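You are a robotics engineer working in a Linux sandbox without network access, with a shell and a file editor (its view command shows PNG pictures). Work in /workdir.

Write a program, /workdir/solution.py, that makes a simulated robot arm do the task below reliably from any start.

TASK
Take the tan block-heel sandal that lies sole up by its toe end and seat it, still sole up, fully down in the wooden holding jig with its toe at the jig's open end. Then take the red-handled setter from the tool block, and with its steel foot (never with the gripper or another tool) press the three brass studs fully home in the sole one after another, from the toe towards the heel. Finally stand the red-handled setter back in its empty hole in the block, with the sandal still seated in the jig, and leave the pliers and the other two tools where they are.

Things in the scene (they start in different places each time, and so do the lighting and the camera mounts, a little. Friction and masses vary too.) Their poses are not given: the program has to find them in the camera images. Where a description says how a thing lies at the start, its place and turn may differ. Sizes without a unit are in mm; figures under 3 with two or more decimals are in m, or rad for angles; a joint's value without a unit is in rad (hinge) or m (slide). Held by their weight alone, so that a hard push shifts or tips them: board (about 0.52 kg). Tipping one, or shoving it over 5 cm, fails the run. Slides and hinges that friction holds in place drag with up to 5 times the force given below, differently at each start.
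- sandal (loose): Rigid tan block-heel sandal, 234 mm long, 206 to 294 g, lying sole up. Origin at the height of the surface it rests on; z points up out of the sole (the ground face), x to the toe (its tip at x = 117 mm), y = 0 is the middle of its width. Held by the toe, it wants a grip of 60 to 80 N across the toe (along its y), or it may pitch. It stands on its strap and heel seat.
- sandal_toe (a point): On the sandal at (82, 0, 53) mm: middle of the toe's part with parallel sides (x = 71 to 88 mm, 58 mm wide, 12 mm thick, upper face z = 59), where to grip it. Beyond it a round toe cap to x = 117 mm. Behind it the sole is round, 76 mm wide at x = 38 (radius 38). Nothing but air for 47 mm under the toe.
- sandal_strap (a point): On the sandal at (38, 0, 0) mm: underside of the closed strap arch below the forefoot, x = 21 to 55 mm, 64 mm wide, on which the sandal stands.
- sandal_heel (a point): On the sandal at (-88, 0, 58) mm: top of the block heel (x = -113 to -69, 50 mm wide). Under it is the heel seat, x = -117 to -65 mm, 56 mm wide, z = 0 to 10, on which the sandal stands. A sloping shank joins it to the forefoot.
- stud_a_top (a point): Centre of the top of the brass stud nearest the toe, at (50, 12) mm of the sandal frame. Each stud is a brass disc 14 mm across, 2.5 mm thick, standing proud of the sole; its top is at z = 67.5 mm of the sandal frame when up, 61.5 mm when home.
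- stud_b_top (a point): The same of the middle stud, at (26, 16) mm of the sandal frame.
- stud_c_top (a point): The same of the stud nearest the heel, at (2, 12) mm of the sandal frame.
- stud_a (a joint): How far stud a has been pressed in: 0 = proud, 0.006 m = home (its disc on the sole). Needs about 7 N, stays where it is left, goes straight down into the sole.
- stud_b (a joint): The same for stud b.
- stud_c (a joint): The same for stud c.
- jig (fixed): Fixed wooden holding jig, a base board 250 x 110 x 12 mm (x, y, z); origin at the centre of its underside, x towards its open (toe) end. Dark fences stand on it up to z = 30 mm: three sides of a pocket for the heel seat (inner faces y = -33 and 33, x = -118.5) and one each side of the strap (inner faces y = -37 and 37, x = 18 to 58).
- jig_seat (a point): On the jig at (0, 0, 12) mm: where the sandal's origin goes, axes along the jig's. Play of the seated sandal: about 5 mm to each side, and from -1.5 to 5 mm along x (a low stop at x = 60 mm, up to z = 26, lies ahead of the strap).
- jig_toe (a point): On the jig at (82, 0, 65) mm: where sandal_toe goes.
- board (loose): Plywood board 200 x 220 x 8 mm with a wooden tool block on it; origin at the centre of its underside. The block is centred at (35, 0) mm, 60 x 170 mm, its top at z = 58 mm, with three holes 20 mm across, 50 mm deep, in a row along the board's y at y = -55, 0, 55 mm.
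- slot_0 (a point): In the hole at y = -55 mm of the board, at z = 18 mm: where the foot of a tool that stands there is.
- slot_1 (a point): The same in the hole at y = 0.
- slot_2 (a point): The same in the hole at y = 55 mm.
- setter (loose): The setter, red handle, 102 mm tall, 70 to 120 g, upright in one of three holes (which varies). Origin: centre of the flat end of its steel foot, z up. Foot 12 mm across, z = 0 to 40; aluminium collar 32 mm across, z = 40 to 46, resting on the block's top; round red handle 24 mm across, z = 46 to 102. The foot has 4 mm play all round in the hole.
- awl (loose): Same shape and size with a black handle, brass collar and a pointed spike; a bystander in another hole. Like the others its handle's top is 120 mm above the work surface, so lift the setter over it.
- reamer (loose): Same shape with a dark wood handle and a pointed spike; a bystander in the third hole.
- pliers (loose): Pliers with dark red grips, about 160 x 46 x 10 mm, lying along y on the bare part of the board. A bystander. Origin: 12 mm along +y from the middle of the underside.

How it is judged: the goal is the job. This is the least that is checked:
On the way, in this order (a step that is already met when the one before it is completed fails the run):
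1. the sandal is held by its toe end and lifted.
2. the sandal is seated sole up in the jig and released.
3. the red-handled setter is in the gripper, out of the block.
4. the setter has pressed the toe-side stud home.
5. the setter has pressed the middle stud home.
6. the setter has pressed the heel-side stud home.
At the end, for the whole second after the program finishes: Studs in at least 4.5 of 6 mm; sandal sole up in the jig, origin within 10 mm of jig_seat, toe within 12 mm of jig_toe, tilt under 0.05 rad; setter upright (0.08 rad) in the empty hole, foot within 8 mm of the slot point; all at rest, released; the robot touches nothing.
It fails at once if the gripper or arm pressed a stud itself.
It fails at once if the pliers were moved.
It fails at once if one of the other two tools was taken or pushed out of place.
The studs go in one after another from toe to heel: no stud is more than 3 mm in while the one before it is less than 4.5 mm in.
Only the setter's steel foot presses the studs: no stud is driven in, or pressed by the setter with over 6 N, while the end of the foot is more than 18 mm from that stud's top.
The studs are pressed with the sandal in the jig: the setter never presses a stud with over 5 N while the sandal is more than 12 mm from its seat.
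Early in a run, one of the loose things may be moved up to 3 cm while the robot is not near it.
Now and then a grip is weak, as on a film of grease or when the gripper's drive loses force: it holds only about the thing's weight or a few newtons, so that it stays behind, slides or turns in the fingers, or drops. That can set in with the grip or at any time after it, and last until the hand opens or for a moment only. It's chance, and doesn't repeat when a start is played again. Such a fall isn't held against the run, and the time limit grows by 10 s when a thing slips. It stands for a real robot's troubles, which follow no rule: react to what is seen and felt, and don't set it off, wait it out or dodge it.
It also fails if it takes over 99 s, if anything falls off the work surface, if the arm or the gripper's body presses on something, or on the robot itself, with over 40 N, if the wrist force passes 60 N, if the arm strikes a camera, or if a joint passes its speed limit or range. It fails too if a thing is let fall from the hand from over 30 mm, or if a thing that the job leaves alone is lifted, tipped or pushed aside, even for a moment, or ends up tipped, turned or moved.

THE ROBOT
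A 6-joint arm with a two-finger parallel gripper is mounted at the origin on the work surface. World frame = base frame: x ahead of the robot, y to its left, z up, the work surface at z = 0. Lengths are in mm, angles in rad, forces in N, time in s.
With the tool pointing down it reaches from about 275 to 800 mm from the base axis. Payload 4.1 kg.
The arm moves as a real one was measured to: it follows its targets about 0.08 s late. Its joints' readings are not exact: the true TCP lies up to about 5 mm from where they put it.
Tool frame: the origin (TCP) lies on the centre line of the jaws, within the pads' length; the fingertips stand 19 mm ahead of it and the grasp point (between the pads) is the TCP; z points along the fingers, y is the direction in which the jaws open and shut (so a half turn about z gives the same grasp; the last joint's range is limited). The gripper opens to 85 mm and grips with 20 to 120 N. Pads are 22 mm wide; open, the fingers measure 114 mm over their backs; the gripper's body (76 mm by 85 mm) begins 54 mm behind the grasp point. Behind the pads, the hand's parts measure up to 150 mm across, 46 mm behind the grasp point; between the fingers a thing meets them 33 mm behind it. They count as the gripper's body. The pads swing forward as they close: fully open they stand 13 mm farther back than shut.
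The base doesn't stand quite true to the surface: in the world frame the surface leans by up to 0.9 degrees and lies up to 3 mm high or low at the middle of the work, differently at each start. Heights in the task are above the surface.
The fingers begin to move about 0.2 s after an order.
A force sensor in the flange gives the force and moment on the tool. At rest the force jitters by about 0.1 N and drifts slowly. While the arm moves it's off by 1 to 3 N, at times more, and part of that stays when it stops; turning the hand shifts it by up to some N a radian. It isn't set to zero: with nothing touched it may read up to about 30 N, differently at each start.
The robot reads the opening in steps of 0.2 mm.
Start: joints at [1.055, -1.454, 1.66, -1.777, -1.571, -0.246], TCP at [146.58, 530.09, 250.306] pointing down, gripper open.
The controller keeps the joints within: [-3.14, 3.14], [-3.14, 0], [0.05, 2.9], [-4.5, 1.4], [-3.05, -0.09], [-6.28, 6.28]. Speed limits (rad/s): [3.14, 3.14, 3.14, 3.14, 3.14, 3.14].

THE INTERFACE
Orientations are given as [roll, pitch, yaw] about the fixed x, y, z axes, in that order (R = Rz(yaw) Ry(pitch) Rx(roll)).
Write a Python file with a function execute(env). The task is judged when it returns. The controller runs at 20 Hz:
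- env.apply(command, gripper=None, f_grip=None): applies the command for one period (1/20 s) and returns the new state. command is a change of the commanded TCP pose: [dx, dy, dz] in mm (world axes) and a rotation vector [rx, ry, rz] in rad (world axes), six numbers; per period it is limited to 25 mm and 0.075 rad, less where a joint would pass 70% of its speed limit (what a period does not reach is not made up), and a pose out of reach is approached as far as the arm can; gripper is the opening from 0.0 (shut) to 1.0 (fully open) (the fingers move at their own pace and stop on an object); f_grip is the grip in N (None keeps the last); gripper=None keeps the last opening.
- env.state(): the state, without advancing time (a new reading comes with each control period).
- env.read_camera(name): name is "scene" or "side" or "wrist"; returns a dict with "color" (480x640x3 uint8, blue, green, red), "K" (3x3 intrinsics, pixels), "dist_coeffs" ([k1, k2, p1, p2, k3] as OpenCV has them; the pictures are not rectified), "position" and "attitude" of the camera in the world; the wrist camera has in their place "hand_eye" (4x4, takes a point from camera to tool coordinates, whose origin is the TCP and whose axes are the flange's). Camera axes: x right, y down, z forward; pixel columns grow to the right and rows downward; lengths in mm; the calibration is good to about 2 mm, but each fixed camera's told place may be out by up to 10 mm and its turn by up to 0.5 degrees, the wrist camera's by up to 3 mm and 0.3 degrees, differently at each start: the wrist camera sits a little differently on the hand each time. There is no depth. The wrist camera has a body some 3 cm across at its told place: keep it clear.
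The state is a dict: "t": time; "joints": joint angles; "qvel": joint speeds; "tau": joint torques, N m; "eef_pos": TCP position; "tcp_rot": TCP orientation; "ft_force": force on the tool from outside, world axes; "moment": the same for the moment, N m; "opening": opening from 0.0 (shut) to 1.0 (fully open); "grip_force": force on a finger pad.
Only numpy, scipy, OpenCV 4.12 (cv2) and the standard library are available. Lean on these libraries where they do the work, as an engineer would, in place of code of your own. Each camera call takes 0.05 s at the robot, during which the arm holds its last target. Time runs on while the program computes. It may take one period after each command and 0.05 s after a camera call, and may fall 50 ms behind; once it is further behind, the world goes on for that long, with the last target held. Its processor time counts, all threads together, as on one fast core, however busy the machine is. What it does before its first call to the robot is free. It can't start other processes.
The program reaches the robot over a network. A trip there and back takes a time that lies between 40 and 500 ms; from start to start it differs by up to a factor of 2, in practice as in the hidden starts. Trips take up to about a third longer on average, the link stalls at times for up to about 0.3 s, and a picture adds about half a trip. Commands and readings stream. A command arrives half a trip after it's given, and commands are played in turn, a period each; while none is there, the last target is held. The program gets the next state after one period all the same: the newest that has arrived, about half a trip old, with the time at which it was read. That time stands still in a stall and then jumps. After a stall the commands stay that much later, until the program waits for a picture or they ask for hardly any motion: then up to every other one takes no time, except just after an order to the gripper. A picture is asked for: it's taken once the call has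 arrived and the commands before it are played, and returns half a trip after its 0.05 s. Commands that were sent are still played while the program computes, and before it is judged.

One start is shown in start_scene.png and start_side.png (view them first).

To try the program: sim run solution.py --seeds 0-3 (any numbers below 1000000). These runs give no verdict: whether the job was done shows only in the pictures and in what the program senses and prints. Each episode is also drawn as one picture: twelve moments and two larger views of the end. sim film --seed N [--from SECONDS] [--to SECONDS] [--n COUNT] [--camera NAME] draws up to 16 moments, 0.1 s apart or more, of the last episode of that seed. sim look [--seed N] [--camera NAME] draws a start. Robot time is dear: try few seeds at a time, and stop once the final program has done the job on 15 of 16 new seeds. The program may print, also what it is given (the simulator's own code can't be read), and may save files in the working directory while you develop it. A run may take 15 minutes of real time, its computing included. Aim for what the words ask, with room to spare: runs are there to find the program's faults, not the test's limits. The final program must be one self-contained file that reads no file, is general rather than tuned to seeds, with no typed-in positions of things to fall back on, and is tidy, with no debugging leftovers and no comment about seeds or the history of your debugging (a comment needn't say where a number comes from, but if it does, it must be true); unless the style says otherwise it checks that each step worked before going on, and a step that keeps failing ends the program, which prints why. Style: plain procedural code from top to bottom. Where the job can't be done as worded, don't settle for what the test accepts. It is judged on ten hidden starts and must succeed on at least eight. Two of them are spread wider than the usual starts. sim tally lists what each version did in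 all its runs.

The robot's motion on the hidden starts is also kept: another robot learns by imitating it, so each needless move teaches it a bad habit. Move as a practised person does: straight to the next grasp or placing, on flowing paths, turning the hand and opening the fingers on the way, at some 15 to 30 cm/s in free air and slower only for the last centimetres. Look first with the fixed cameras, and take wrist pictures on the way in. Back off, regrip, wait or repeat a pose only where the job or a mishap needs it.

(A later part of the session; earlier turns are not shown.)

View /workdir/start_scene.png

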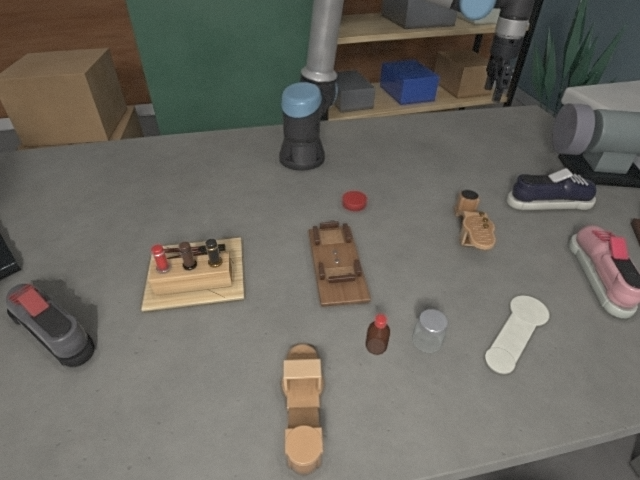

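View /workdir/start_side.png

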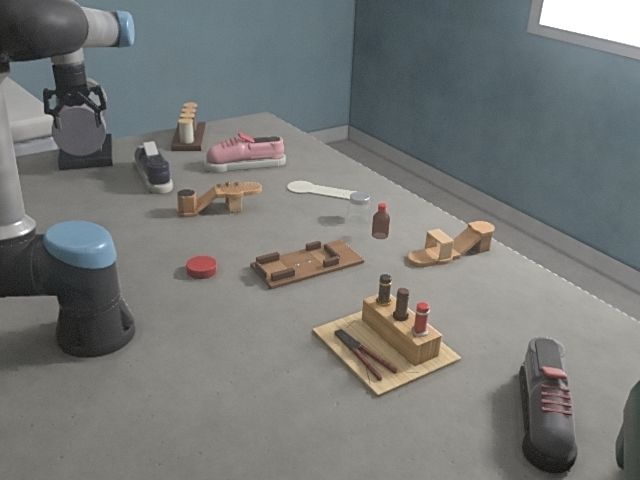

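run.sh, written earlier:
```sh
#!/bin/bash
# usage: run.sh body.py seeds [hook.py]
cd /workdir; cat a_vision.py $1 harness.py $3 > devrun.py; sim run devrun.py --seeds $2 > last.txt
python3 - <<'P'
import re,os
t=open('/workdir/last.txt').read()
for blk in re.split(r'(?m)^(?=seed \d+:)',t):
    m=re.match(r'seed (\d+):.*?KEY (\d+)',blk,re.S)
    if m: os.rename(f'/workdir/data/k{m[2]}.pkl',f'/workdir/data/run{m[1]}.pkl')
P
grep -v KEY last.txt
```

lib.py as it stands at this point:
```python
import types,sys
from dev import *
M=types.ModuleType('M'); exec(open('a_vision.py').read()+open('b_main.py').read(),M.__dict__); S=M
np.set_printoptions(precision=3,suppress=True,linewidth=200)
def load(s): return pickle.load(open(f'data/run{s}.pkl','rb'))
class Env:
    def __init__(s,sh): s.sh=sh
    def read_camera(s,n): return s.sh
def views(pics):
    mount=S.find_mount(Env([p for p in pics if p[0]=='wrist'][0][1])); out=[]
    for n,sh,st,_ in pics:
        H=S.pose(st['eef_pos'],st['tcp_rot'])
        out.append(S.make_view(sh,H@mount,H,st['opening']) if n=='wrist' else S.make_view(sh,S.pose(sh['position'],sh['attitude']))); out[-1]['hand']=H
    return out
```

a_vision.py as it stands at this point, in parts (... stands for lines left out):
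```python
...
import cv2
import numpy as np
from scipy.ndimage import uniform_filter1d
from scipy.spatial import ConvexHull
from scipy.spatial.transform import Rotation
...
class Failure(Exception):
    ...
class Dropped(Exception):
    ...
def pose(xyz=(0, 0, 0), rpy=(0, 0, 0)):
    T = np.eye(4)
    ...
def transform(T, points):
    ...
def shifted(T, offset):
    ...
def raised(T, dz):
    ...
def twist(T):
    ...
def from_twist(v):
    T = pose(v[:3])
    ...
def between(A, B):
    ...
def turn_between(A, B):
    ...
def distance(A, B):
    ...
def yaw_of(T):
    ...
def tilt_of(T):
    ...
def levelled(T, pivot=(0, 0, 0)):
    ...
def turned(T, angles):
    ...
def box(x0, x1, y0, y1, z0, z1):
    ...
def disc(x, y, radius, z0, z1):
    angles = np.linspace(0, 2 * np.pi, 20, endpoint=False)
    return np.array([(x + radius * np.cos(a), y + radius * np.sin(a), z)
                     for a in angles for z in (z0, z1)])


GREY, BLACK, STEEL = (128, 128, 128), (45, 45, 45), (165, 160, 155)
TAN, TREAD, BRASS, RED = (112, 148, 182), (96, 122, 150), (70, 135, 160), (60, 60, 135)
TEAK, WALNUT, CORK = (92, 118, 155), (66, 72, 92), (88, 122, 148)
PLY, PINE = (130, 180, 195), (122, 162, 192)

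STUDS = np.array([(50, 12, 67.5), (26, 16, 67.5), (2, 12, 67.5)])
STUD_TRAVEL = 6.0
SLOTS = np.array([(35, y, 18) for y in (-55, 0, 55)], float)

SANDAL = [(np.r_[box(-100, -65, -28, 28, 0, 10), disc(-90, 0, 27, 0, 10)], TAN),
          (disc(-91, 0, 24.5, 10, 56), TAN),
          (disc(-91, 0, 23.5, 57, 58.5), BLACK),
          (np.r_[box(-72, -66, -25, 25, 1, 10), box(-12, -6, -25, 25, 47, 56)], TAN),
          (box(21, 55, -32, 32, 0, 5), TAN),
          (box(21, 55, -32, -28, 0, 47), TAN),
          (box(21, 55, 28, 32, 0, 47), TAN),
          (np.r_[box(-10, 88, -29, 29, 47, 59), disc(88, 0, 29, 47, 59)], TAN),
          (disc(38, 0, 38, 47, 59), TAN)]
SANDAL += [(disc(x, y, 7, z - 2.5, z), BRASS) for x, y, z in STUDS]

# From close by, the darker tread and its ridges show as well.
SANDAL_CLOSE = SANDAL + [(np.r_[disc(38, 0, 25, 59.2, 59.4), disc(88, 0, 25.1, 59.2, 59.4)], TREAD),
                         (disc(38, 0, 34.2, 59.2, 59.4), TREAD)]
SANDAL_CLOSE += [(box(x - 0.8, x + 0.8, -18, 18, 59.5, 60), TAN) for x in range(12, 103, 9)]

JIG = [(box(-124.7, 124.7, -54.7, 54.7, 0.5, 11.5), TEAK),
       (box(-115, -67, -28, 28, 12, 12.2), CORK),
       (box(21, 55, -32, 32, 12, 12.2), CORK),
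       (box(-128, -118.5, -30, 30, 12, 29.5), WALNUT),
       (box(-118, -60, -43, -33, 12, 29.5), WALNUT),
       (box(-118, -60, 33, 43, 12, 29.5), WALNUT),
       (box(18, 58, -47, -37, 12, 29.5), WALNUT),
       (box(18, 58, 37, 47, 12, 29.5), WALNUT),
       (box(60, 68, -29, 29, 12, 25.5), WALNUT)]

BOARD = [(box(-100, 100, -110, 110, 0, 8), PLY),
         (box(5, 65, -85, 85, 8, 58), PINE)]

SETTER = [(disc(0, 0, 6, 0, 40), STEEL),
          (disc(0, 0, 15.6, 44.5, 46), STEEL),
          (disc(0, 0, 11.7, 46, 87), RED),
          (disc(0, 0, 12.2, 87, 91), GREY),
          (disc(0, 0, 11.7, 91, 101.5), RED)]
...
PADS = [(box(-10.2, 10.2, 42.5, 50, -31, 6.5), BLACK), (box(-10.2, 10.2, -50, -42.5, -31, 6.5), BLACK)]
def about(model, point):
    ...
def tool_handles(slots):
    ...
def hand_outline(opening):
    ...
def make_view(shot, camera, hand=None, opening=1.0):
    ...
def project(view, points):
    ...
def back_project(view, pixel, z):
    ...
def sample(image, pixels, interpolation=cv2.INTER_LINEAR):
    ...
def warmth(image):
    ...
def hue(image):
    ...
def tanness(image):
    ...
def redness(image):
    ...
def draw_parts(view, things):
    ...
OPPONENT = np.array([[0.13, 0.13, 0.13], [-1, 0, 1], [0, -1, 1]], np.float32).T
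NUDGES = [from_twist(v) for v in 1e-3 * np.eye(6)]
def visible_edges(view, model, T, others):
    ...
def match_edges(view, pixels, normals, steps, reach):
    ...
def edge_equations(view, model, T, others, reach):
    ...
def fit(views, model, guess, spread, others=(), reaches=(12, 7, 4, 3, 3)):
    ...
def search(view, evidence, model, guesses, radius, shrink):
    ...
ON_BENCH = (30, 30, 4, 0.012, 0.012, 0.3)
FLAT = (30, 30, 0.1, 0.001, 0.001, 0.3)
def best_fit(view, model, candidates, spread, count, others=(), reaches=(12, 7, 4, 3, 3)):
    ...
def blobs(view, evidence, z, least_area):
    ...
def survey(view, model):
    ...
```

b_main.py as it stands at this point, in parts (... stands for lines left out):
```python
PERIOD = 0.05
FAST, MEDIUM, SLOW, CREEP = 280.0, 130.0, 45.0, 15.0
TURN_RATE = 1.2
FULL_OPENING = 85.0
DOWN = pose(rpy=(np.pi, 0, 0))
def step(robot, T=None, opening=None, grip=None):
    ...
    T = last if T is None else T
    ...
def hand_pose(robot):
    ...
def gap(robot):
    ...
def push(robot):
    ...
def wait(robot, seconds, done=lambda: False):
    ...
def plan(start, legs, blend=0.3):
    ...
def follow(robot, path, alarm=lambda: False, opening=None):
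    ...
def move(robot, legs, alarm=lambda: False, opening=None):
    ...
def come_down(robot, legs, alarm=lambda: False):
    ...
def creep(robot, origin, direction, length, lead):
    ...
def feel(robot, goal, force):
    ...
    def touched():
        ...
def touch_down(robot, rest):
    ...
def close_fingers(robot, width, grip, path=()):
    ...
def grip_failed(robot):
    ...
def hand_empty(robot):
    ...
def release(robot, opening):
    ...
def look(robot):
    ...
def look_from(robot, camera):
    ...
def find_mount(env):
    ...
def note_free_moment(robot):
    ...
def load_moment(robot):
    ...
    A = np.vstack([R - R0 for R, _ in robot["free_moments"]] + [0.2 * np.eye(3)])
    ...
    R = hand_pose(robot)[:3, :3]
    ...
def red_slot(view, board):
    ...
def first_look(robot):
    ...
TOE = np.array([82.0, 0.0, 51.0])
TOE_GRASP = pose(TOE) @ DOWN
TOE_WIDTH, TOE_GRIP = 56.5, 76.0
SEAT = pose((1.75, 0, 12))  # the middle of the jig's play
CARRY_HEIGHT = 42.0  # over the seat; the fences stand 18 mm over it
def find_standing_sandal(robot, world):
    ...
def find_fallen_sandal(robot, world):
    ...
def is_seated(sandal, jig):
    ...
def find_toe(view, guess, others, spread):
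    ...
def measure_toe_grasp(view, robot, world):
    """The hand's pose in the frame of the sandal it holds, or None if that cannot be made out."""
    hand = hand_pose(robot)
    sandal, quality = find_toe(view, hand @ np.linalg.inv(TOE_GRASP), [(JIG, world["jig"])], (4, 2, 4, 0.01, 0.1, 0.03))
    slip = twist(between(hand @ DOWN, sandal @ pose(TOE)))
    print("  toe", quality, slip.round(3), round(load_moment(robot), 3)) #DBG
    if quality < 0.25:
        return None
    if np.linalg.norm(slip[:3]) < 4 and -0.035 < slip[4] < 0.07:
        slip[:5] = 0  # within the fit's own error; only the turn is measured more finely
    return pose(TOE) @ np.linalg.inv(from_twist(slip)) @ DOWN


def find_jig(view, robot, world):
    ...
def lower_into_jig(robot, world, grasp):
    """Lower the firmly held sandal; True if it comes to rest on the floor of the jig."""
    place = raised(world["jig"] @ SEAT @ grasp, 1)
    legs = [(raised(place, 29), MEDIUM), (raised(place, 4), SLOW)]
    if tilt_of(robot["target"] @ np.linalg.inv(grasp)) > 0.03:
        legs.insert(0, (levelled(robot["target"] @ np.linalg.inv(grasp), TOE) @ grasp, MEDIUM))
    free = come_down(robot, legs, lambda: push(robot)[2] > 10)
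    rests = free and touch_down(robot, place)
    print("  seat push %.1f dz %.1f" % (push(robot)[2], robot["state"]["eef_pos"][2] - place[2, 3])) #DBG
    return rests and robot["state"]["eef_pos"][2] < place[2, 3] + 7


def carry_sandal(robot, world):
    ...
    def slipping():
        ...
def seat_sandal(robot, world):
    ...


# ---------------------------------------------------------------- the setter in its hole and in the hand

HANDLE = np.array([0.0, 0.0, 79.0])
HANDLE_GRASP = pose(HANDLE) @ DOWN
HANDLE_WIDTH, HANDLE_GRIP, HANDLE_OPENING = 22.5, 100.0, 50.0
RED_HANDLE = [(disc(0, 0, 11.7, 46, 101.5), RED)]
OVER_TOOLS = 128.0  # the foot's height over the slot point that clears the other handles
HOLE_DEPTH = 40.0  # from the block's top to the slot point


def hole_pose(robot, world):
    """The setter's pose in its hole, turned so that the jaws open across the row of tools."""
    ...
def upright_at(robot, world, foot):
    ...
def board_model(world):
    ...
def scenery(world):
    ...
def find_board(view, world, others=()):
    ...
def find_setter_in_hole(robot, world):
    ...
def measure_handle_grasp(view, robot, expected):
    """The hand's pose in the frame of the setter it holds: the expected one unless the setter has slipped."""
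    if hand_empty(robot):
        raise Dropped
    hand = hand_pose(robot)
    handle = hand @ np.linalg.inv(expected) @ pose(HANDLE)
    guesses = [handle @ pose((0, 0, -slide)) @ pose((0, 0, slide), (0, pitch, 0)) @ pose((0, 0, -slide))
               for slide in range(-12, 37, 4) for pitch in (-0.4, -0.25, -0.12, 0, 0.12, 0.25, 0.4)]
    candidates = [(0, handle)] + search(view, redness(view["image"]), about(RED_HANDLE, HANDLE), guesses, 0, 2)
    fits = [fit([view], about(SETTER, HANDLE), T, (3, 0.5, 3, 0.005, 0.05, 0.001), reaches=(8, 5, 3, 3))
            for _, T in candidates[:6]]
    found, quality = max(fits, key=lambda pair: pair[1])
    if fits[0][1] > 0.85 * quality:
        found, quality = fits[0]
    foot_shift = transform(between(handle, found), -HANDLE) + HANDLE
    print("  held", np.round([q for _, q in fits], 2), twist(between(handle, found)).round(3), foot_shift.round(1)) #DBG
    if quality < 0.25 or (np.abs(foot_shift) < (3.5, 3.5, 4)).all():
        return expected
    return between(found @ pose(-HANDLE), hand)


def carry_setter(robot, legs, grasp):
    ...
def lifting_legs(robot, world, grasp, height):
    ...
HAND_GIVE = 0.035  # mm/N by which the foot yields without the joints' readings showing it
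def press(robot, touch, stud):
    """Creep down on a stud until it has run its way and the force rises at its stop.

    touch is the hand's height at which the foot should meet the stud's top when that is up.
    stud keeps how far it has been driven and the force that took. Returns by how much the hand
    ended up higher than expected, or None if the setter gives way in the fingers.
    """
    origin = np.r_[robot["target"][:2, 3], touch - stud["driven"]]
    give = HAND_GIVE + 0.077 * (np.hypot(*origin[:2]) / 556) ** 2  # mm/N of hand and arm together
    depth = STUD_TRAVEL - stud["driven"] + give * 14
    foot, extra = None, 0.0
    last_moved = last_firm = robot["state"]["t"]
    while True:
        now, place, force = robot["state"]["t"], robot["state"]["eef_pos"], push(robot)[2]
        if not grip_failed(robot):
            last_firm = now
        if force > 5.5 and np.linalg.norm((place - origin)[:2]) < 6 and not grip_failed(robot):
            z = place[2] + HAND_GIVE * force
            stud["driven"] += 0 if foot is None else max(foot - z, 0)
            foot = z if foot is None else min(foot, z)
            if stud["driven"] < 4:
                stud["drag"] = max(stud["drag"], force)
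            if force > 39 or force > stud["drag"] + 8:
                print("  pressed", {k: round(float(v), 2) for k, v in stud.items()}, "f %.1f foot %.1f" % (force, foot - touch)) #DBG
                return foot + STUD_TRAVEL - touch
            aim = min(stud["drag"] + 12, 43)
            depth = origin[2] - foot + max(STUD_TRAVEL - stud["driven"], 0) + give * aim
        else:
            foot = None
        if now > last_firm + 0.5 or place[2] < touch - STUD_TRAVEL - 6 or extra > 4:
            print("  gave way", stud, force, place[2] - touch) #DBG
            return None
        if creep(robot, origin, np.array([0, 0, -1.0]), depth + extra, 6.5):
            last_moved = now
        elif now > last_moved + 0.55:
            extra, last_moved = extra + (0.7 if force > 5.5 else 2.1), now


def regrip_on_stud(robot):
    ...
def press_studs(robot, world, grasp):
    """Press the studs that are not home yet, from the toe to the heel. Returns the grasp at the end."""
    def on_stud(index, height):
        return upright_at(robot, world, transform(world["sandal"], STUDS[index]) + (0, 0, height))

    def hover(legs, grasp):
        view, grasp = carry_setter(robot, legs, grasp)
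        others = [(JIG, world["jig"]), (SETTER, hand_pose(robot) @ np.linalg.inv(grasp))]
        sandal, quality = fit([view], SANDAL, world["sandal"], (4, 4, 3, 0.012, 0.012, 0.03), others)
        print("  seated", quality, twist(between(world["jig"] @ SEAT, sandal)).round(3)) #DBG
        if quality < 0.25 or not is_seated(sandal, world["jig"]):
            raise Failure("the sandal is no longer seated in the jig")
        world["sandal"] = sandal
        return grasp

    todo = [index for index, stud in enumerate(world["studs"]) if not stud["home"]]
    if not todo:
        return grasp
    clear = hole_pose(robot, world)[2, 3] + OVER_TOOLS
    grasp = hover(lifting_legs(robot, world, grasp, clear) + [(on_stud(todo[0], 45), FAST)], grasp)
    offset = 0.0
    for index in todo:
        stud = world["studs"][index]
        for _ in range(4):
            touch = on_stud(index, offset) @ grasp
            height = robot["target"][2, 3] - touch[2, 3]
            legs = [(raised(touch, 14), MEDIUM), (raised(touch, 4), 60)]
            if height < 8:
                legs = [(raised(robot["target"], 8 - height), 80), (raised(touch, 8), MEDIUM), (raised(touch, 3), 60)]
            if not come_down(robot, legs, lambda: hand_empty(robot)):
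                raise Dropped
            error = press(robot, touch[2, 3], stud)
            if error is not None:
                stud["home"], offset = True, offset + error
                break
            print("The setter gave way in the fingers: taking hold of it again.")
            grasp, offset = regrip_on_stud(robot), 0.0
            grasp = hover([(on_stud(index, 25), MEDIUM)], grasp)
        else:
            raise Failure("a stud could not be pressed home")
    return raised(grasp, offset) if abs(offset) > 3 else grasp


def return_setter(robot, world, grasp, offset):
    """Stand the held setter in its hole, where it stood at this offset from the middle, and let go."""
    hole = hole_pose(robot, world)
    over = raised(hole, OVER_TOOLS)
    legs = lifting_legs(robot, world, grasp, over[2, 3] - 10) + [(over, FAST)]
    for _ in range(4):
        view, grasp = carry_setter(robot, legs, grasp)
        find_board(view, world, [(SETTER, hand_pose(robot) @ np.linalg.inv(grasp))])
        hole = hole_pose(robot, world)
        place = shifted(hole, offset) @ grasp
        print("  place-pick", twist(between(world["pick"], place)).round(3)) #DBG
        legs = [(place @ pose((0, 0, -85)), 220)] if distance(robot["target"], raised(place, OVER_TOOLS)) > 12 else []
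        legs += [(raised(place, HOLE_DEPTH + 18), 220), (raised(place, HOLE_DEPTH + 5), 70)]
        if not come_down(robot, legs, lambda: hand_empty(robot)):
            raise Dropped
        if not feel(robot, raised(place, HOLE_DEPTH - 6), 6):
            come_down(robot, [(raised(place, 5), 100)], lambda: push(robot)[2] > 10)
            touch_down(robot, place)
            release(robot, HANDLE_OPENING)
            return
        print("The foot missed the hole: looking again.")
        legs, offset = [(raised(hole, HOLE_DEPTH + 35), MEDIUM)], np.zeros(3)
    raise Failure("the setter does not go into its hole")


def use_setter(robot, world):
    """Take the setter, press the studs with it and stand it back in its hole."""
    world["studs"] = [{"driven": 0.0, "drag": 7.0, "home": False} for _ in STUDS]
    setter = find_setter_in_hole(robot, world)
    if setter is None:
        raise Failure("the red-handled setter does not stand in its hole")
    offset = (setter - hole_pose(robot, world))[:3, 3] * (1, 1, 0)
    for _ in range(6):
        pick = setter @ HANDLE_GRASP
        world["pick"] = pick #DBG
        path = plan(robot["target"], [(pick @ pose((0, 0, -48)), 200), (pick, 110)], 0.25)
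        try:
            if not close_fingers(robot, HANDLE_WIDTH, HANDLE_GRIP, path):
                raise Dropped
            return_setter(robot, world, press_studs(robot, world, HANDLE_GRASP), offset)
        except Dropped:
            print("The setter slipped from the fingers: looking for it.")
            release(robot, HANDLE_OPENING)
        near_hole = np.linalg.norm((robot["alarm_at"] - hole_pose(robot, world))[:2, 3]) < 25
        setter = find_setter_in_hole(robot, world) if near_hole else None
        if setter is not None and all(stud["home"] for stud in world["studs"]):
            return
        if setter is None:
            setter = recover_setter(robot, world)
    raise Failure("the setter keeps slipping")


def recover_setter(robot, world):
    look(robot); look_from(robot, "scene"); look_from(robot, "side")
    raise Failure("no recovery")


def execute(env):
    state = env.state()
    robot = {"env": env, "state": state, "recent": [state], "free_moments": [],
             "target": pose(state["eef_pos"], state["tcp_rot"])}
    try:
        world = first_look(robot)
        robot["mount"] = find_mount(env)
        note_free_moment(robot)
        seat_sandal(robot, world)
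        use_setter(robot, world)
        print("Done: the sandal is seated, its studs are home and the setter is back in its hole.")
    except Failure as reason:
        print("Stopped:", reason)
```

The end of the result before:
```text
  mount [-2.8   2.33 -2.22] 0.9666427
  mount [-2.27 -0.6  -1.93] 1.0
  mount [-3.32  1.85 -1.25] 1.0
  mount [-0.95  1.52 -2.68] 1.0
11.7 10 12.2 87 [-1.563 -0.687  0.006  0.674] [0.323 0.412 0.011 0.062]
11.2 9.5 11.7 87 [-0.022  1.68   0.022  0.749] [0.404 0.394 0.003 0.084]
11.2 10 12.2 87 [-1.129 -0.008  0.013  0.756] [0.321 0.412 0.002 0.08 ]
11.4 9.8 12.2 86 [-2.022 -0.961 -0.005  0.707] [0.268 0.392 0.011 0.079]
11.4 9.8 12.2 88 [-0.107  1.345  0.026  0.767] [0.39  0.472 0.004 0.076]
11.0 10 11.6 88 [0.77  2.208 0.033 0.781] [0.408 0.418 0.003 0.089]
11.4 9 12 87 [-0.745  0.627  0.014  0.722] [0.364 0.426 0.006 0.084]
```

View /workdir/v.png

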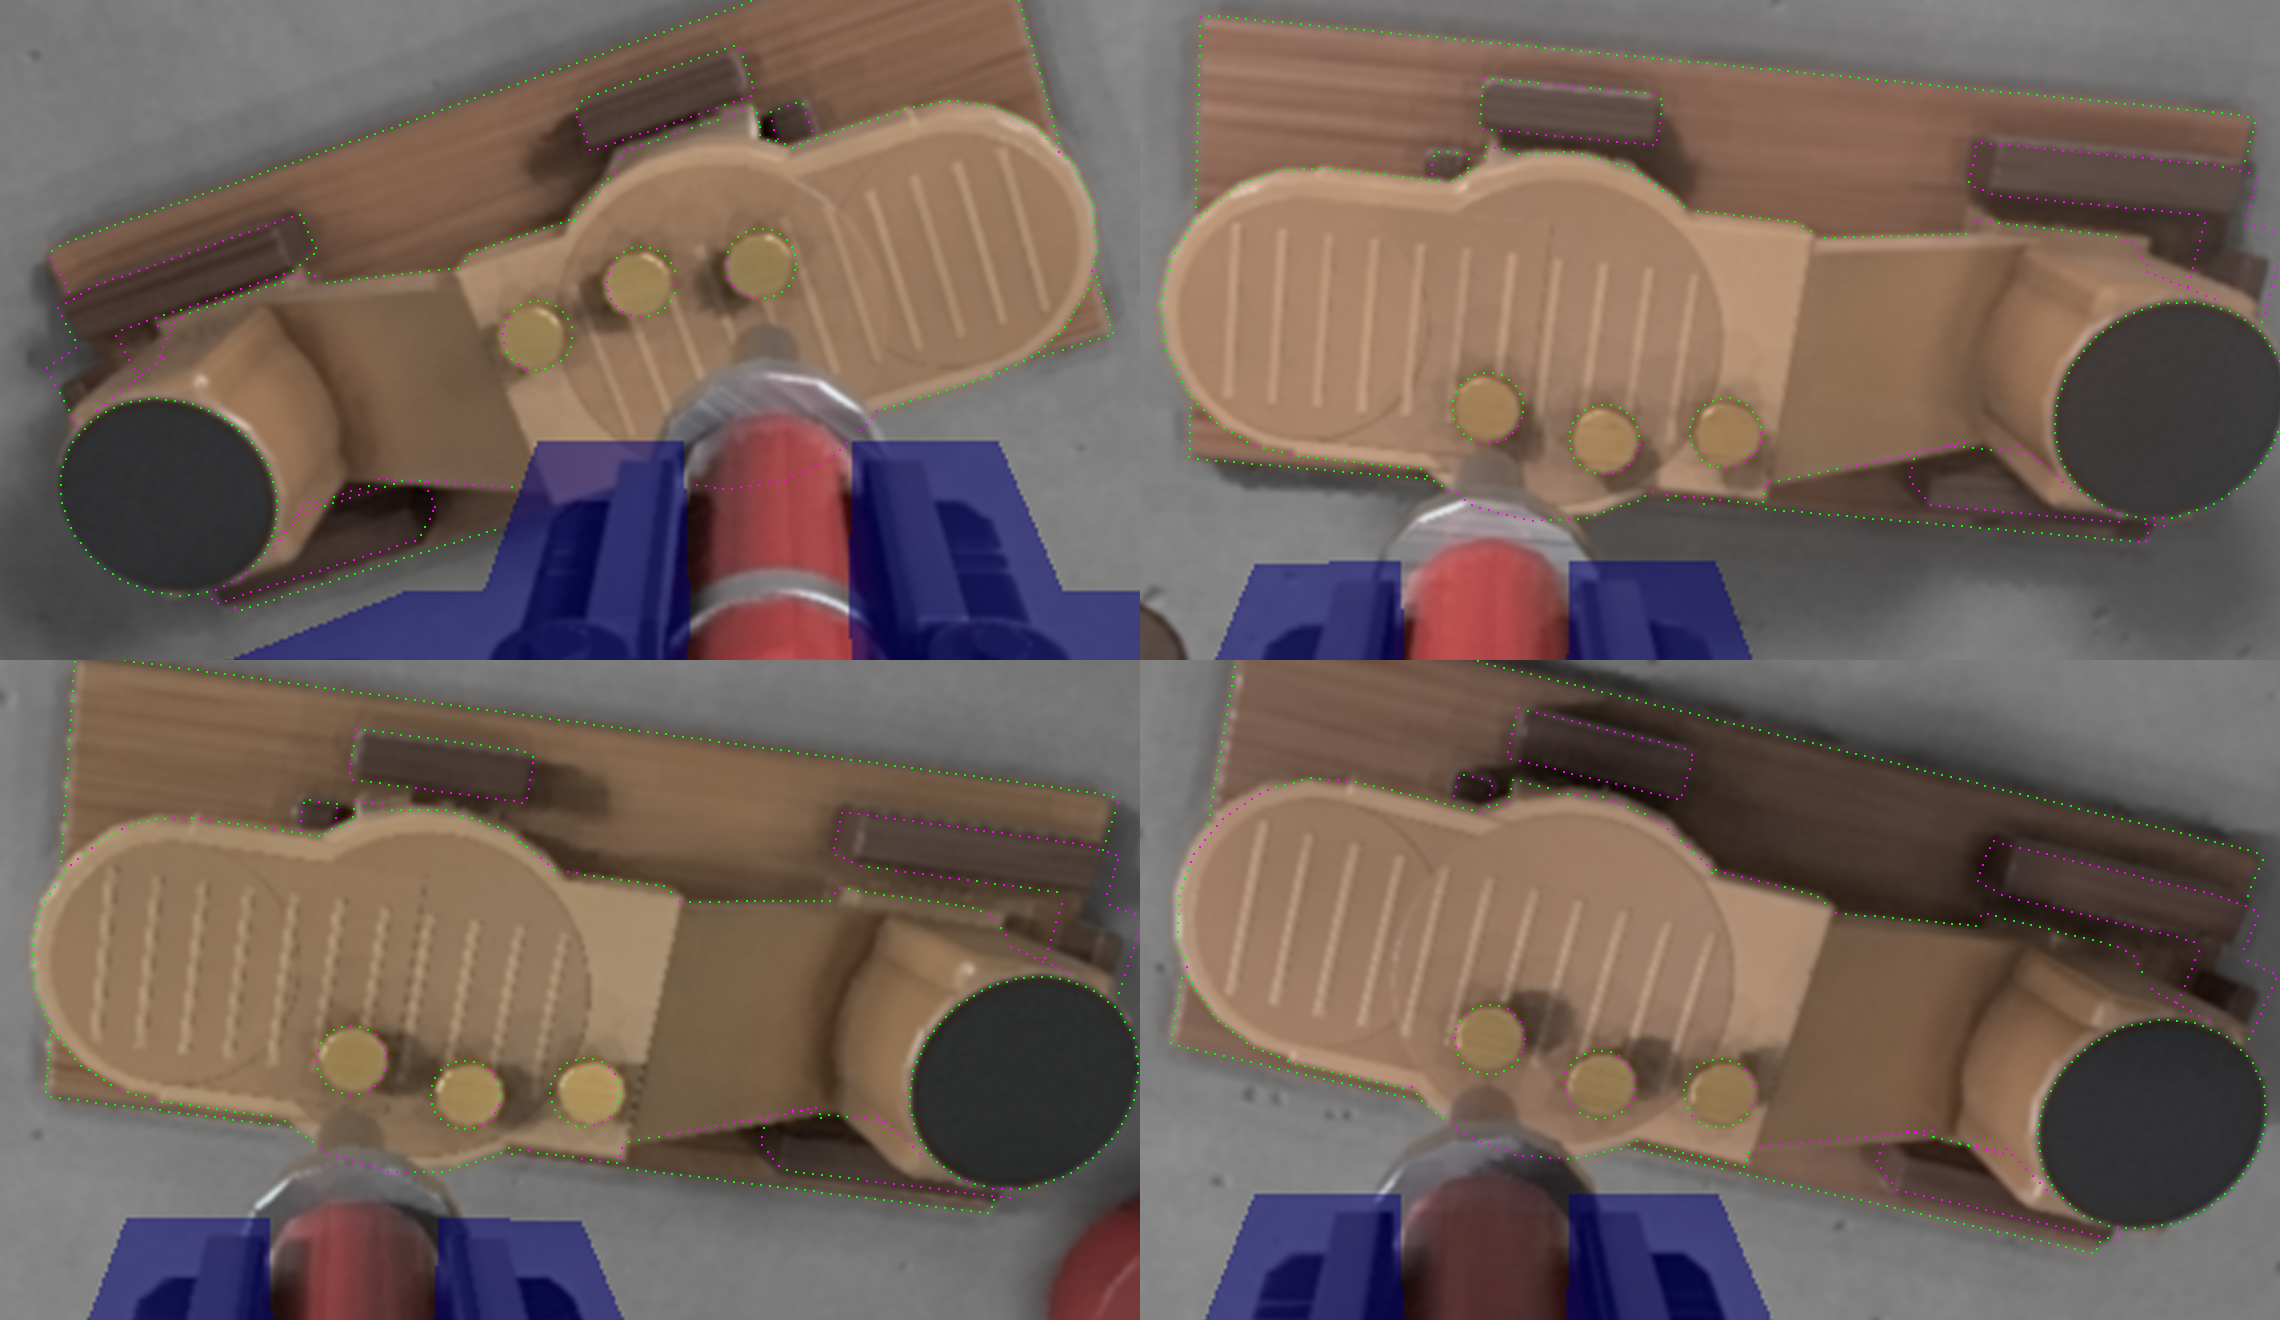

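```bash
cd /workdir; python3 - <<'E'
s=open('a_vision.py').read()
s=s.replace("(disc(0, 0, 11.7, 46, 87), RED)","(disc(0, 0, 11.2, 46, 87), RED)").replace("(disc(0, 0, 11.7, 91, 101.5), RED)","(np.r_[disc(0, 0, 11.2, 91, 100), disc(0, 0, 10, 101, 102)], RED)")
open('a_vision.py','w').write(s)
E
cat > t19.py <<'E'
from lib import *
R=S.SANDAL_CLOSE[14:]; TR=S.SANDAL_CLOSE[12:14]
for s in (0,1,2,3):
    pics,log,fits=load(s); V=views(pics)
    for i in (3,4,5):
        fs=[f for f in fits if f[0]==i and len(f[3]) in (12,25)]; f=max(fs,key=lambda f:f[7]); g=f[6] if len(f[3])==12 else f[6]@S.pose(-S.TOE)
        T,q=S.fit([V[i]],S.SANDAL,g,(3,3,3,.003,.003,.1),f[5],(5,3,3))
        T2,q2=S.fit([V[i]],R,T,(2,2,.01,.001,.001,.1),[(S.SANDAL+TR,T)],(4,3,3,3))
        T3,q3=S.fit([V[i]],TR,T,(2,2,.01,.001,.001,.1),[(S.SANDAL,T)],(4,3,3,3))
        print(s,i,'outline %.3f (%.2f) ridges %.3f (%.2f) tread %.3f (%.2f) hand %.3f'%(S.yaw_of(T),q,S.yaw_of(T2),q2,S.yaw_of(T3),q3,S.yaw_of(V[i]['hand'])))
E
python3 t19.py
```

```text
  mount [-2.8   2.33 -2.22] 0.9666427
0 3 outline -0.846 (0.78) ridges -0.841 (0.31) tread -0.847 (0.27) hand -0.859
0 4 outline -0.164 (0.86) ridges -0.168 (0.54) tread -0.167 (0.37) hand -0.183
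0 5 outline -0.181 (0.92) ridges -0.172 (0.51) tread -0.189 (0.43) hand -0.186
  mount [-2.27 -0.6  -1.93] 1.0
1 3 outline 0.153 (0.86) ridges 0.152 (0.32) tread 0.163 (0.44) hand 0.129
1 4 outline -0.444 (0.67) ridges -0.435 (0.57) tread -0.431 (0.41) hand -0.452
1 5 outline -0.473 (0.68) ridges -0.459 (0.55) tread -0.463 (0.56) hand -0.465
  mount [-3.32  1.85 -1.25] 1.0
2 3 outline 0.011 (0.78) ridges 0.013 (0.52) tread 0.013 (0.59) hand -0.012
2 4 outline 0.040 (0.93) ridges 0.045 (0.46) tread 0.040 (0.45) hand 0.026
2 5 outline 0.026 (0.94) ridges 0.034 (0.42) tread 0.023 (0.47) hand 0.023
  mount [-0.95  1.52 -2.68] 1.0
3 3 outline -0.093 (0.76) ridges -0.088 (0.44) tread -0.094 (0.43) hand -0.116
3 4 outline -0.397 (0.95) ridges -0.389 (0.55) tread -0.400 (0.35) hand -0.408
3 5 outline -0.409 (0.93) ridges -0.394 (0.64) tread -0.416 (0.47) hand -0.413
```

```bash
cd /workdir; python3 - <<'E'
s=open('b_main.py').read()
def rep(a,b):
    global s
    assert s.count(a)==1,(s.count(a),a); s=s.replace(a,b)
rep('''    if np.linalg.norm(slip[:3]) < 4 and -0.035 < slip[4] < 0.07:
        slip[:5] = 0  # within the fit's own error; only the turn is measured more finely
    return pose(TOE) @ np.linalg.inv(from_twist(slip)) @ DOWN''','''    if np.linalg.norm(slip[:3]) < 4.5 and -0.04 < slip[4] < 0.07 and abs(slip[5]) < 0.03:
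        return TOE_GRASP
    return between(sandal, hand)''')
rep('''"""The hand's pose in the frame of the sandal it holds, or None if that cannot be made out."""''','''"""The hand's pose in the frame of the sandal it holds (as gripped, unless it has slipped), or None."""''')
rep("place = raised(world[\"jig\"] @ SEAT @ grasp, 1)","place = raised(world[\"jig\"] @ SEAT @ grasp, 1.5)  # held by the toe, the sandal sags a little")
rep("(3, 0.5, 3, 0.005, 0.05, 0.001), reaches=(8, 5, 3, 3))","(1.5, 0.5, 5, 0.005, 0.05, 0.001), reaches=(8, 5, 3, 3))")
rep("RED_HANDLE = [(disc(0, 0, 11.7, 46, 101.5), RED)]","RED_HANDLE = [(disc(0, 0, 11.2, 46, 101.5), RED)]")
rep('''handle @ pose((0, 0, -slide)) @ pose((0, 0, slide), (0, pitch, 0)) @ pose((0, 0, -slide))''','''handle @ pose(rpy=(0, pitch, 0)) @ pose((0, 0, -slide))''')
rep('''            if stud["driven"] < 4:
                stud["drag"] = max(stud["drag"], force)
            if force > 39 or force > stud["drag"] + 8:''','''            if stud["driven"] < 4.8:
                stud["drag"] = max(stud["drag"], force)
            if force > 39 or force > stud["drag"] + 8:''')
rep('''        stud = world["studs"][index]
''','''        stud = world["studs"][index]
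        stud["drag"] = max(stud["drag"], min(other["drag"] for other in world["studs"][:max(index, 1)]))
''')
rep("legs = [(raised(touch, 14), MEDIUM), (raised(touch, 4), 60)]","legs = [(raised(touch, 16), MEDIUM), (raised(touch, 6.5), 60)]")
rep("    return raised(grasp, offset) if abs(offset) > 3 else grasp\n","    return grasp\n")
rep('''        find_board(view, world, [(SETTER, hand_pose(robot) @ np.linalg.inv(grasp))])
        hole = hole_pose(robot, world)
''','''        find_board(view, world, [(SETTER, hand_pose(robot) @ np.linalg.inv(grasp))])
        if distance(hole, hole_pose(robot, world)) > 2.5:  # else the way the setter came out is the better guide
            hole = hole_pose(robot, world)
''')
rep("legs, offset = [(raised(hole, HOLE_DEPTH + 35), MEDIUM)], np.zeros(3)","hole, offset = hole_pose(robot, world), np.zeros(3)\n        legs = [(raised(hole, HOLE_DEPTH + 35), MEDIUM)]")
rep("come_down(robot, [(raised(place, 5), 100)], lambda: push(robot)[2] > 10)\n            touch_down(robot, place)","come_down(robot, [(raised(place, 6), 100)], lambda: push(robot)[2] > 10)\n            touch_down(robot, raised(place, -0.5))")
i=s.index("def use_setter"); j=s.index("def execute")
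s=s[:i]+'''# ---------------------------------------------------------------- a fallen setter

def lattice(x0, x1, y0, y1, z0, z1, spacing):
    axes = [np.linspace(a, b, int((b - a) / spacing) + 2) for a, b in ((x0, x1), (y0, y1), (z0, z1))]
    return np.stack(np.meshgrid(*axes), axis=-1).reshape(-1, 3)


# Points that fill the half-open fingers, their linkage, the gripper's body, the camera and the wrist.
HAND_POINTS = np.concatenate([lattice(-11, 11, 12, 34, -22, 18, 9), lattice(-11, 11, -34, -12, -22, 18, 9),
                              lattice(-18, 18, -64, 64, -54, -34, 14), lattice(-38, 38, -43, 43, -150, -54, 20),
                              lattice(58, 92, -17, 17, -140, -106, 17), lattice(-55, 55, -55, 55, -280, -160, 40)])


def clearance_test(world):
    """A function that gives the hand's least distance from the bench and the known things."""
    hulls = [ConvexHull(transform(T, vertices)).equations for model, T in scenery(world) for vertices, _ in model]
    bench = (world["jig"][2, 3] + world["board"][2, 3]) / 2

    def clearance(hand):
        points = transform(hand, HAND_POINTS)
        points = points[points[:, 2] < 150]
        gaps = [(points @ hull[:, :3].T + hull[:, 3]).max(axis=1).min(initial=50) for hull in hulls]
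        return min(gaps + [points[:, 2].min(initial=50) - bench])

    return clearance


def awkwardness(robot, hand):
    """Grows with the turn needed to reach a hand pose, and as its wrist leaves the arm's easy range."""
    radius = np.linalg.norm(transform(hand, (0, 0, -250))[:2])
    return turn_between(robot["target"], hand) + (max(300 - radius, 0) + max(radius - 760, 0)) / 20


def spot_new_red(robot, world):
    """Where the fixed cameras see a red thing that was not there at first, or None."""
    for camera, first in world["first_views"].items():
        view = look_from(robot, camera)
        new = redness(view["image"]) * (cv2.dilate(redness(first["image"]), np.ones((5, 5))) < 0.3)
        places = blobs(view, cv2.morphologyEx(new, cv2.MORPH_CLOSE, np.ones((5, 5))), 20, 35)
        if places:
            return min(places, key=lambda place: np.linalg.norm(place - robot["alarm_at"][:3, 3]))
    return None


def fit_loose_setter(views, world, guesses, count):
    """The setter's pose, however it lies, and the quality of the fit; guesses are poses of its handle."""
    view = views[-1]
    candidates = search(view, redness(view["image"]), about(RED_HANDLE, HANDLE), guesses, 200, 3)
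    fits = [fit(views, about(SETTER, HANDLE), T, (12, 12, 12, 0.2, 0.2, 0.001), scenery(world), (10, 7, 5, 4, 3, 3))
            for score, T in candidates[:count] if score > 0.35]
    handle, quality = max(fits, key=lambda pair: pair[1], default=(np.eye(4), 0.0))
    print("  loose", np.round([q for _, q in fits], 2), [round(c[0], 2) for c in candidates[:3]], handle[:3, 3].round(1), handle[:3, 2].round(3)) #DBG
    return handle @ pose(-HANDLE), quality


def find_loose_setter(robot, world, place=None):
    """Look down on the setter, at a given place or wherever it has gone, until it lies still."""
    last = None
    for _ in range(7):
        if place is None:
            move(robot, [(raised(robot["target"], max(215 - robot["target"][2, 3], 0)), FAST)])
            place = spot_new_red(robot, world)
            place = robot["alarm_at"][:3, 3] if place is None else place
        over = upright_at(robot, world, (place[0], place[1], 200)) @ pose((-15, 0, 0)) @ DOWN
        if last is None or distance(robot["target"], over) > 70:
            move(robot, [(over, FAST)], opening=HANDLE_OPENING)
        view = look(robot)
        centre = back_project(view, (320, 220), 15)
        attitudes = [(0, tilt, azimuth) for tilt, count in ((0, 1), (0.3, 8), (0.7, 12), (1.2, 16), (1.64, 24))
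                     for azimuth in np.linspace(0, 2 * np.pi, count, endpoint=False)]
        guesses = [pose((*centre[:2], z + 13 + 66 * max(np.cos(rpy[1]), 0)), rpy) for rpy in attitudes for z in (3, 45)]
        setter, quality = fit_loose_setter([view], world, guesses, 8)
        if quality < 0.3:
            place, last = None, None
        elif tilt_of(setter) < 0.7 or (last is not None and distance(last, setter) < 3):
            return setter, view
        else:
            place, last = transform(setter, HANDLE), setter
    raise Failure("the fallen setter cannot be found lying still")


def choose_grasp(robot, world, setter):
    """The grasp with the most room for the hand.

    A standing setter is taken along its axis. A lying one is taken aslant, so that
    the hand leans one way to pick it up and the other way to stand it on its foot.
    """
    if tilt_of(setter) < 0.7:
        grasps = [HANDLE_GRASP]
    else:
        grasps = [pose((up, 0, z), (0, lean, 0)) @ DOWN
                  for lean in (0.8, 1.05) for up in (5, 10) for z in (72, 82, 92)]
    clearance = clearance_test(world)

    def merit(option):
        hand = option[0] @ option[1]
        room = min(clearance(hand), clearance(hand @ pose((0, 0, -35))))
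        off_centre = np.linalg.norm(option[1][:3, 3] - HANDLE)
        return 3 * min(room, 2) + 0.3 * min(room, 10) - 0.1 * off_centre - 4 * abs(hand[2, 1]) - awkwardness(robot, hand)

    upward = np.arctan2(setter[2, 1], setter[2, 0])
    rolls = np.linspace(-np.pi, np.pi, 16, endpoint=False) if tilt_of(setter) < 0.7 else upward + np.linspace(-0.6, 0.6, 5)
    setter, grasp = max(((T, grasp) for T in turned(setter, rolls) for grasp in grasps), key=merit)
    print("  grasp", twist(grasp).round(2), "room %.1f" % clearance(setter @ grasp)) #DBG
    if clearance(setter @ grasp) < -6:
        raise Failure("the fallen setter lies where the fingers cannot reach it")
    return setter, grasp


def choose_stand(robot, world, grasp):
    """A pose for the setter on free bench, near by, at which the leaning hand has room."""
    first = world["first_views"]["scene"]
    grid = np.stack([*np.meshgrid(np.arange(150, 900, 5), np.arange(-700, 700, 5), indexing="ij")], axis=-1)
    colours = sample(first["image"], project(first, np.dstack([grid, np.zeros(grid.shape[:2])])))
    bare = (np.ptp(colours, axis=2) < 14) & (np.abs(colours.mean(axis=2) - 120) < 45)
    room = 5 * cv2.distanceTransform(bare.astype(np.uint8), cv2.DIST_L2, 3)
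    reach = np.linalg.norm(grid, axis=2)
    way = np.linalg.norm(grid - robot["target"][:2, 3], axis=2)
    merit = np.where((reach > 380) & (reach < 680), np.minimum(room, 95) - 0.1 * way, -np.inf)
    foot = grid.reshape(-1, 2)[np.argmax(merit)]
    nearest = min(world["jig"], world["board"], key=lambda T: np.linalg.norm(T[:2, 3] - foot))
    clearance = clearance_test(world)

    def cost(stand):
        camera = (transform(stand @ grasp, robot["mount"][:3, 3])[:2] - grid[0, 0]) / 5
        camera_room = sample(room, camera[None, None, ::-1])[0, 0]
        return awkwardness(robot, stand @ grasp) - min(clearance(stand @ grasp), 25) / 5 - min(camera_room, 40) / 25

    return min(turned(pose((*foot, nearest[2, 3])), np.linspace(-np.pi, np.pi, 16, endpoint=False)), key=cost)


def stand_setter_up(robot, world, setter, first_view):
    """Pick up the lying setter and stand it on its foot on the bench. Returns where, or None if it slips."""
    setter, grasp = choose_grasp(robot, world, setter)
    move(robot, [(raised(setter @ grasp @ pose((0, 0, -60)), 70), 200), (setter @ grasp @ pose((0, 0, -60)), MEDIUM)], opening=42)
    handle, quality = fit([first_view, look(robot)], about(SETTER, HANDLE), setter @ pose(HANDLE),
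                          (8, 8, 8, 0.15, 0.15, 0.001), scenery(world), (16, 10, 7, 4, 3, 3))
    print("  two views", quality, twist(between(setter @ pose(HANDLE), handle)).round(3)) #DBG
    if quality < 0.25:
        return None
    setter, grasp = choose_grasp(robot, world, handle @ pose(-HANDLE))
    pick = setter @ grasp
    move(robot, [(pick @ pose((0, 0, -45)), MEDIUM), (pick @ pose((0, 0, -28)), 80)])
    look(robot)
    if feel(robot, pick, 5):
        move(robot, [(hand_pose(robot) @ pose((0, 0, -3)), SLOW)])
    if not close_fingers(robot, HANDLE_WIDTH, HANDLE_GRIP):
        raise Dropped
    grasp = between(setter, robot["target"])
    stand = choose_stand(robot, world, grasp)
    high = 215 - robot["target"][2, 3]
    legs = [(raised(setter, high), 200), (raised(stand, 135), 200), (raised(stand, 25), 200)]
    _, grasp = carry_setter(robot, legs, grasp)
    come_down(robot, [(raised(stand, 20) @ grasp, SLOW), (raised(stand, 10) @ grasp, SLOW)])
    if feel(robot, raised(stand, -10) @ grasp, 3):
        wait(robot, 0.5)
        move(robot, [(raised(hand_pose(robot), push(robot)[2] * HAND_GIVE), SLOW)])
    release(robot, HANDLE_OPENING)
    back = robot["target"] @ pose((0, 0, -60))
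    move(robot, [(back, MEDIUM), (raised(back, 60), 200)])
    return stand[:3, 3]


def recover_setter(robot, world):
    """Find the setter and, if it lies, stand it up. Returns its pose, turned for the hand to take it."""
    place = None
    for _ in range(4):
        setter, view = find_loose_setter(robot, world, place)
        if tilt_of(setter) < 0.7:
            return choose_grasp(robot, world, setter if tilt_of(setter) > 0.12 else levelled(setter, HANDLE))[0]
        try:
            place = stand_setter_up(robot, world, setter, view)
        except Dropped:
            release(robot, HANDLE_OPENING)
            place = None
    raise Failure("the fallen setter could not be stood up")


# ---------------------------------------------------------------- the job

def use_setter(robot, world):
    """Take the setter, press the studs with it and stand it back in its hole."""
    world["studs"] = [{"driven": 0.0, "drag": 7.0, "home": False} for _ in STUDS]
    setter = find_setter_in_hole(robot, world)
    if setter is None:
        raise Failure("the red-handled setter does not stand in its hole")
    for _ in range(5):
        offset = (setter - hole_pose(robot, world))[:3, 3] * (1, 1, 0)
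        pick = setter @ HANDLE_GRASP
        world["pick"] = pick #DBG
        path = plan(robot["target"], [(pick @ pose((0, 0, -48)), 200), (pick, 110)], 0.25)
        try:
            if not close_fingers(robot, HANDLE_WIDTH, HANDLE_GRIP, path):
                raise Dropped
            grasp = press_studs(robot, world, HANDLE_GRASP)
            return_setter(robot, world, grasp, offset if np.linalg.norm(offset) < 5 else np.zeros(3))
        except Dropped:
            print("The setter slipped from the fingers: looking for it.")
            release(robot, HANDLE_OPENING)
        near_hole = np.linalg.norm((robot["alarm_at"] - hole_pose(robot, world))[:2, 3]) < 25
        setter = find_setter_in_hole(robot, world) if near_hole else None
        if setter is not None and all(stud["home"] for stud in world["studs"]):
            return
        if setter is None:
            setter = recover_setter(robot, world)
    raise Failure("the setter keeps slipping")


'''+s[j:]
open('b_main.py','w').write(s)
E
cat > hook_drop.tmpl <<'E'
_H={'n':0,'done':False,'grip':None,'p0':None}
def _hook(s,c,g,f):
    if g==0.0 and not _H['done'] and f==GRIPF: _H['p0']=s.cmd.copy()
    if _H['p0'] is not None and not _H['done'] and np.linalg.norm((s.cmd-_H['p0'])[:2])>DIST and s.cmd[2]<ZMAX:
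        _H['done']=True; _H['n']=NOPEN; print('HOOK drop at',s.cmd.round(), s.env.state()['t']); return c,OPEN/85,f
    if _H['n']>0:
        _H['n']-=1
        if g is not None: _H['n']=0
        elif _H['n']==0: return c,0.0,f
    return c,g,f
E
mk(){ sed "s/GRIPF/$1/;s/DIST/$2/;s/NOPEN/$3/;s/OPEN\/85/$4\/85/;s/ZMAX/${5:-999}/" hook_drop.tmpl > hook.py; }; declare -f mk > mk.sh
mk 100 110 6 27; ./run.sh b_main.py 1-2 hook.py
```

```text
seed 1: ran (65.06 s, 2.77 s of it while the program computed)
  peaks (forces smoothed over 0.04 s; joint_speed as a share of its limit): {'wrist_N': 31.43, 'joint_speed': 0.7}
  printed:
      survey sandal 0.79
      survey jig 0.76
      survey board 0.66
      mount [-2.27 -0.6  -1.93] 1.0
      sandal 0.8544559 0.6163528561592102 [-3.216 10.791 -1.85   0.001 -0.001  0.026]
      jig 0.99224806 [-8.609  3.321 -3.791  0.     0.001  0.003]
      toe 0.5388506 [-1.183 -0.596 -2.197 -0.     0.029  0.012] 0.262
      seat push 4.8 dz 0.2
      released 0.5240642 [-0.158 -1.087  2.63  -0.005  0.014  0.013]
      board 0.7185053 [ 4.275 -1.864  3.221  0.001  0.002  0.005]
      standing 0.6899718 1.0 [-0.734 -0.489  0.386 -0.    -0.    -0.   ]
    HOOK drop at [ 587. -306.  216.] 14.825
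    The setter slipped from the fingers: looking for it.
      loose [0.36 0.56 0.37 0.5  0.24 0.21 0.25 0.24] [0.81, 0.8, 0.8] [ 728.3 -191.5   14. ] [ 0.019  0.996 -0.091]
      loose [0.36 0.34 0.49 0.43 0.21 0.24 0.22 0.26] [0.81, 0.8, 0.8] [ 727.7 -191.    14.9] [ 0.019  0.996 -0.083]
      grasp [ 5.    0.   82.    2.72  0.   -1.57] room -3.1
      two views 0.43161416 [ 2.859 -0.845 -1.106 -0.    -0.014  0.   ]
      grasp [10.    0.   72.    2.72  0.   -1.57] room -1.1
      held [0.22 0.31 0.11 0.08 0.22 0.23] [ 0.529  0.281  1.941  0.001  0.233 -0.   ] [-17.7   0.4   4.1]
      loose [0.33 0.39 0.7  0.28 0.69 0.23 0.38 0.56] [0.73, 0.72, 0.69] [748.6  67.1   6.8] [0.945 0.327 0.004]
      loose [0.41 0.28 0.67 0.27 0.56 0.22 0.42 0.23] [0.79, 0.79, 0.77] [745.7  63.9  19.5] [ 0.933  0.327 -0.15 ]
      loose [0.41 0.31 0.67 0.29 0.66 0.26 0.27 0.28] [0.8, 0.78, 0.76] [744.8  63.7  19.7] [ 0.932  0.328 -0.156]
      grasp [10.    0.   72.    2.72  0.   -1.57] room 12.0
      two views 0.5158005 [-7.134 -1.175  0.351 -0.002 -0.006  0.   ]
      grasp [10.    0.   72.    2.72  0.   -1.57] room 4.9
      loose [0.2  0.18 0.44 0.47 0.54 0.55 0.36 0.26] [0.77, 0.76, 0.72] [750.   53.5  27.5] [0.913 0.279 0.297]
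      loose [0.19 0.18 0.45 0.45 0.57 0.35 0.44 0.22] [0.77, 0.76, 0.73] [750.2  57.3  12.3] [ 0.905  0.425 -0.006]
      loose [0.18 0.18 0.43 0.46 0.61 0.34 0.45 0.22] [0.78, 0.76, 0.73] [750.1  57.2  12.4] [ 0.911  0.413 -0.007]
      grasp [10.    0.   72.    2.72  0.   -1.57] room 3.6
      two views 0.56140035 [ 0.568 -0.215 -2.234 -0.037 -0.089  0.   ]
      grasp [10.    0.   72.    2.72  0.   -1.57] room 4.8
      loose [0.45 0.74 0.23 0.22 0.45 0.29 0.46 0.43] [0.78, 0.73, 0.72] [746.6  66.7  12.8] [ 0.951  0.308 -0.02 ]
      loose [0.42 0.71 0.36 0.28 0.29 0.45 0.42 0.59] [0.79, 0.73, 0.72] [746.3  66.2  12.9] [ 0.952  0.305 -0.024]
      grasp [10.    0.   72.    2.72  0.   -1.57] room 4.2
      two views 0.53604317 [ 0.882 -0.327 -2.339  0.022 -0.082 -0.   ]
      grasp [10.    0.   72.    2.72  0.   -1.57] room 5.7
    Stopped: the fallen setter could not be stood up
seed 2: stopped at 28.46 s: the force at the wrist passed 60 N (28.46 s, 1.15 s of it while the program computed)
  peaks (forces smoothed over 0.04 s; joint_speed as a share of its limit): {'wrist_N': 61.41, 'joint_speed': 0.37}
  printed:
      survey sandal 0.79
      survey jig 0.78
      survey board 0.63
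      mount [-3.32  1.86 -1.25] 1.0
      sandal 0.8065148 0.6058498024940491 [22.301  3.529  3.678  0.006 -0.001  0.015]
      jig 0.9757896 [ 4.348 -5.988 -0.929  0.    -0.     0.014]
      toe 0.5579289 [-1.802 -0.306 -3.006 -0.002  0.01   0.019] 0.303
      seat push 6.5 dz 0.2
      released 0.4729388 [-0.774 -0.185  0.764  0.002  0.005  0.003]
      board 0.62949437 [-3.071  0.053 -2.696  0.012 -0.003  0.002]
      standing 0.63608336 1.0 [-1.222  0.495  0.426 -0.    -0.001 -0.   ]
    HOOK drop at [504. -54. 215.] 13.4583
    The setter slipped from the fingers: looking for it.
      loose [0.39 0.55 0.39 0.2  0.34 0.34 0.73 0.24] [0.79, 0.73, 0.72] [385.7  26.4  13.1] [-0.379  0.923 -0.066]
      loose [0.37 0.54 0.34 0.42 0.21 0.24 0.69 0.34] [0.78, 0.73, 0.73] [386.3  27.   13.5] [-0.378  0.923 -0.071]
      grasp [10.    0.   72.    2.72  0.   -1.57] room 5.2
      two views 0.58940935 [-0.826 -0.697 -0.112  0.007 -0.015  0.   ]
      grasp [10.    0.   72.    2.72  0.   -1.57] room 4.5
      held [0.44 0.19 0.22 0.34 0.22 0.24] [ 1.573  0.419  1.911  0.003  0.044 -0.   ] [-1.9  0.7  2. ]
seed 1 drawn, picture: /workdir/pics/film_33_1.png
seed 2 drawn, picture: /workdir/pics/film_33_2.png
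2 run
```

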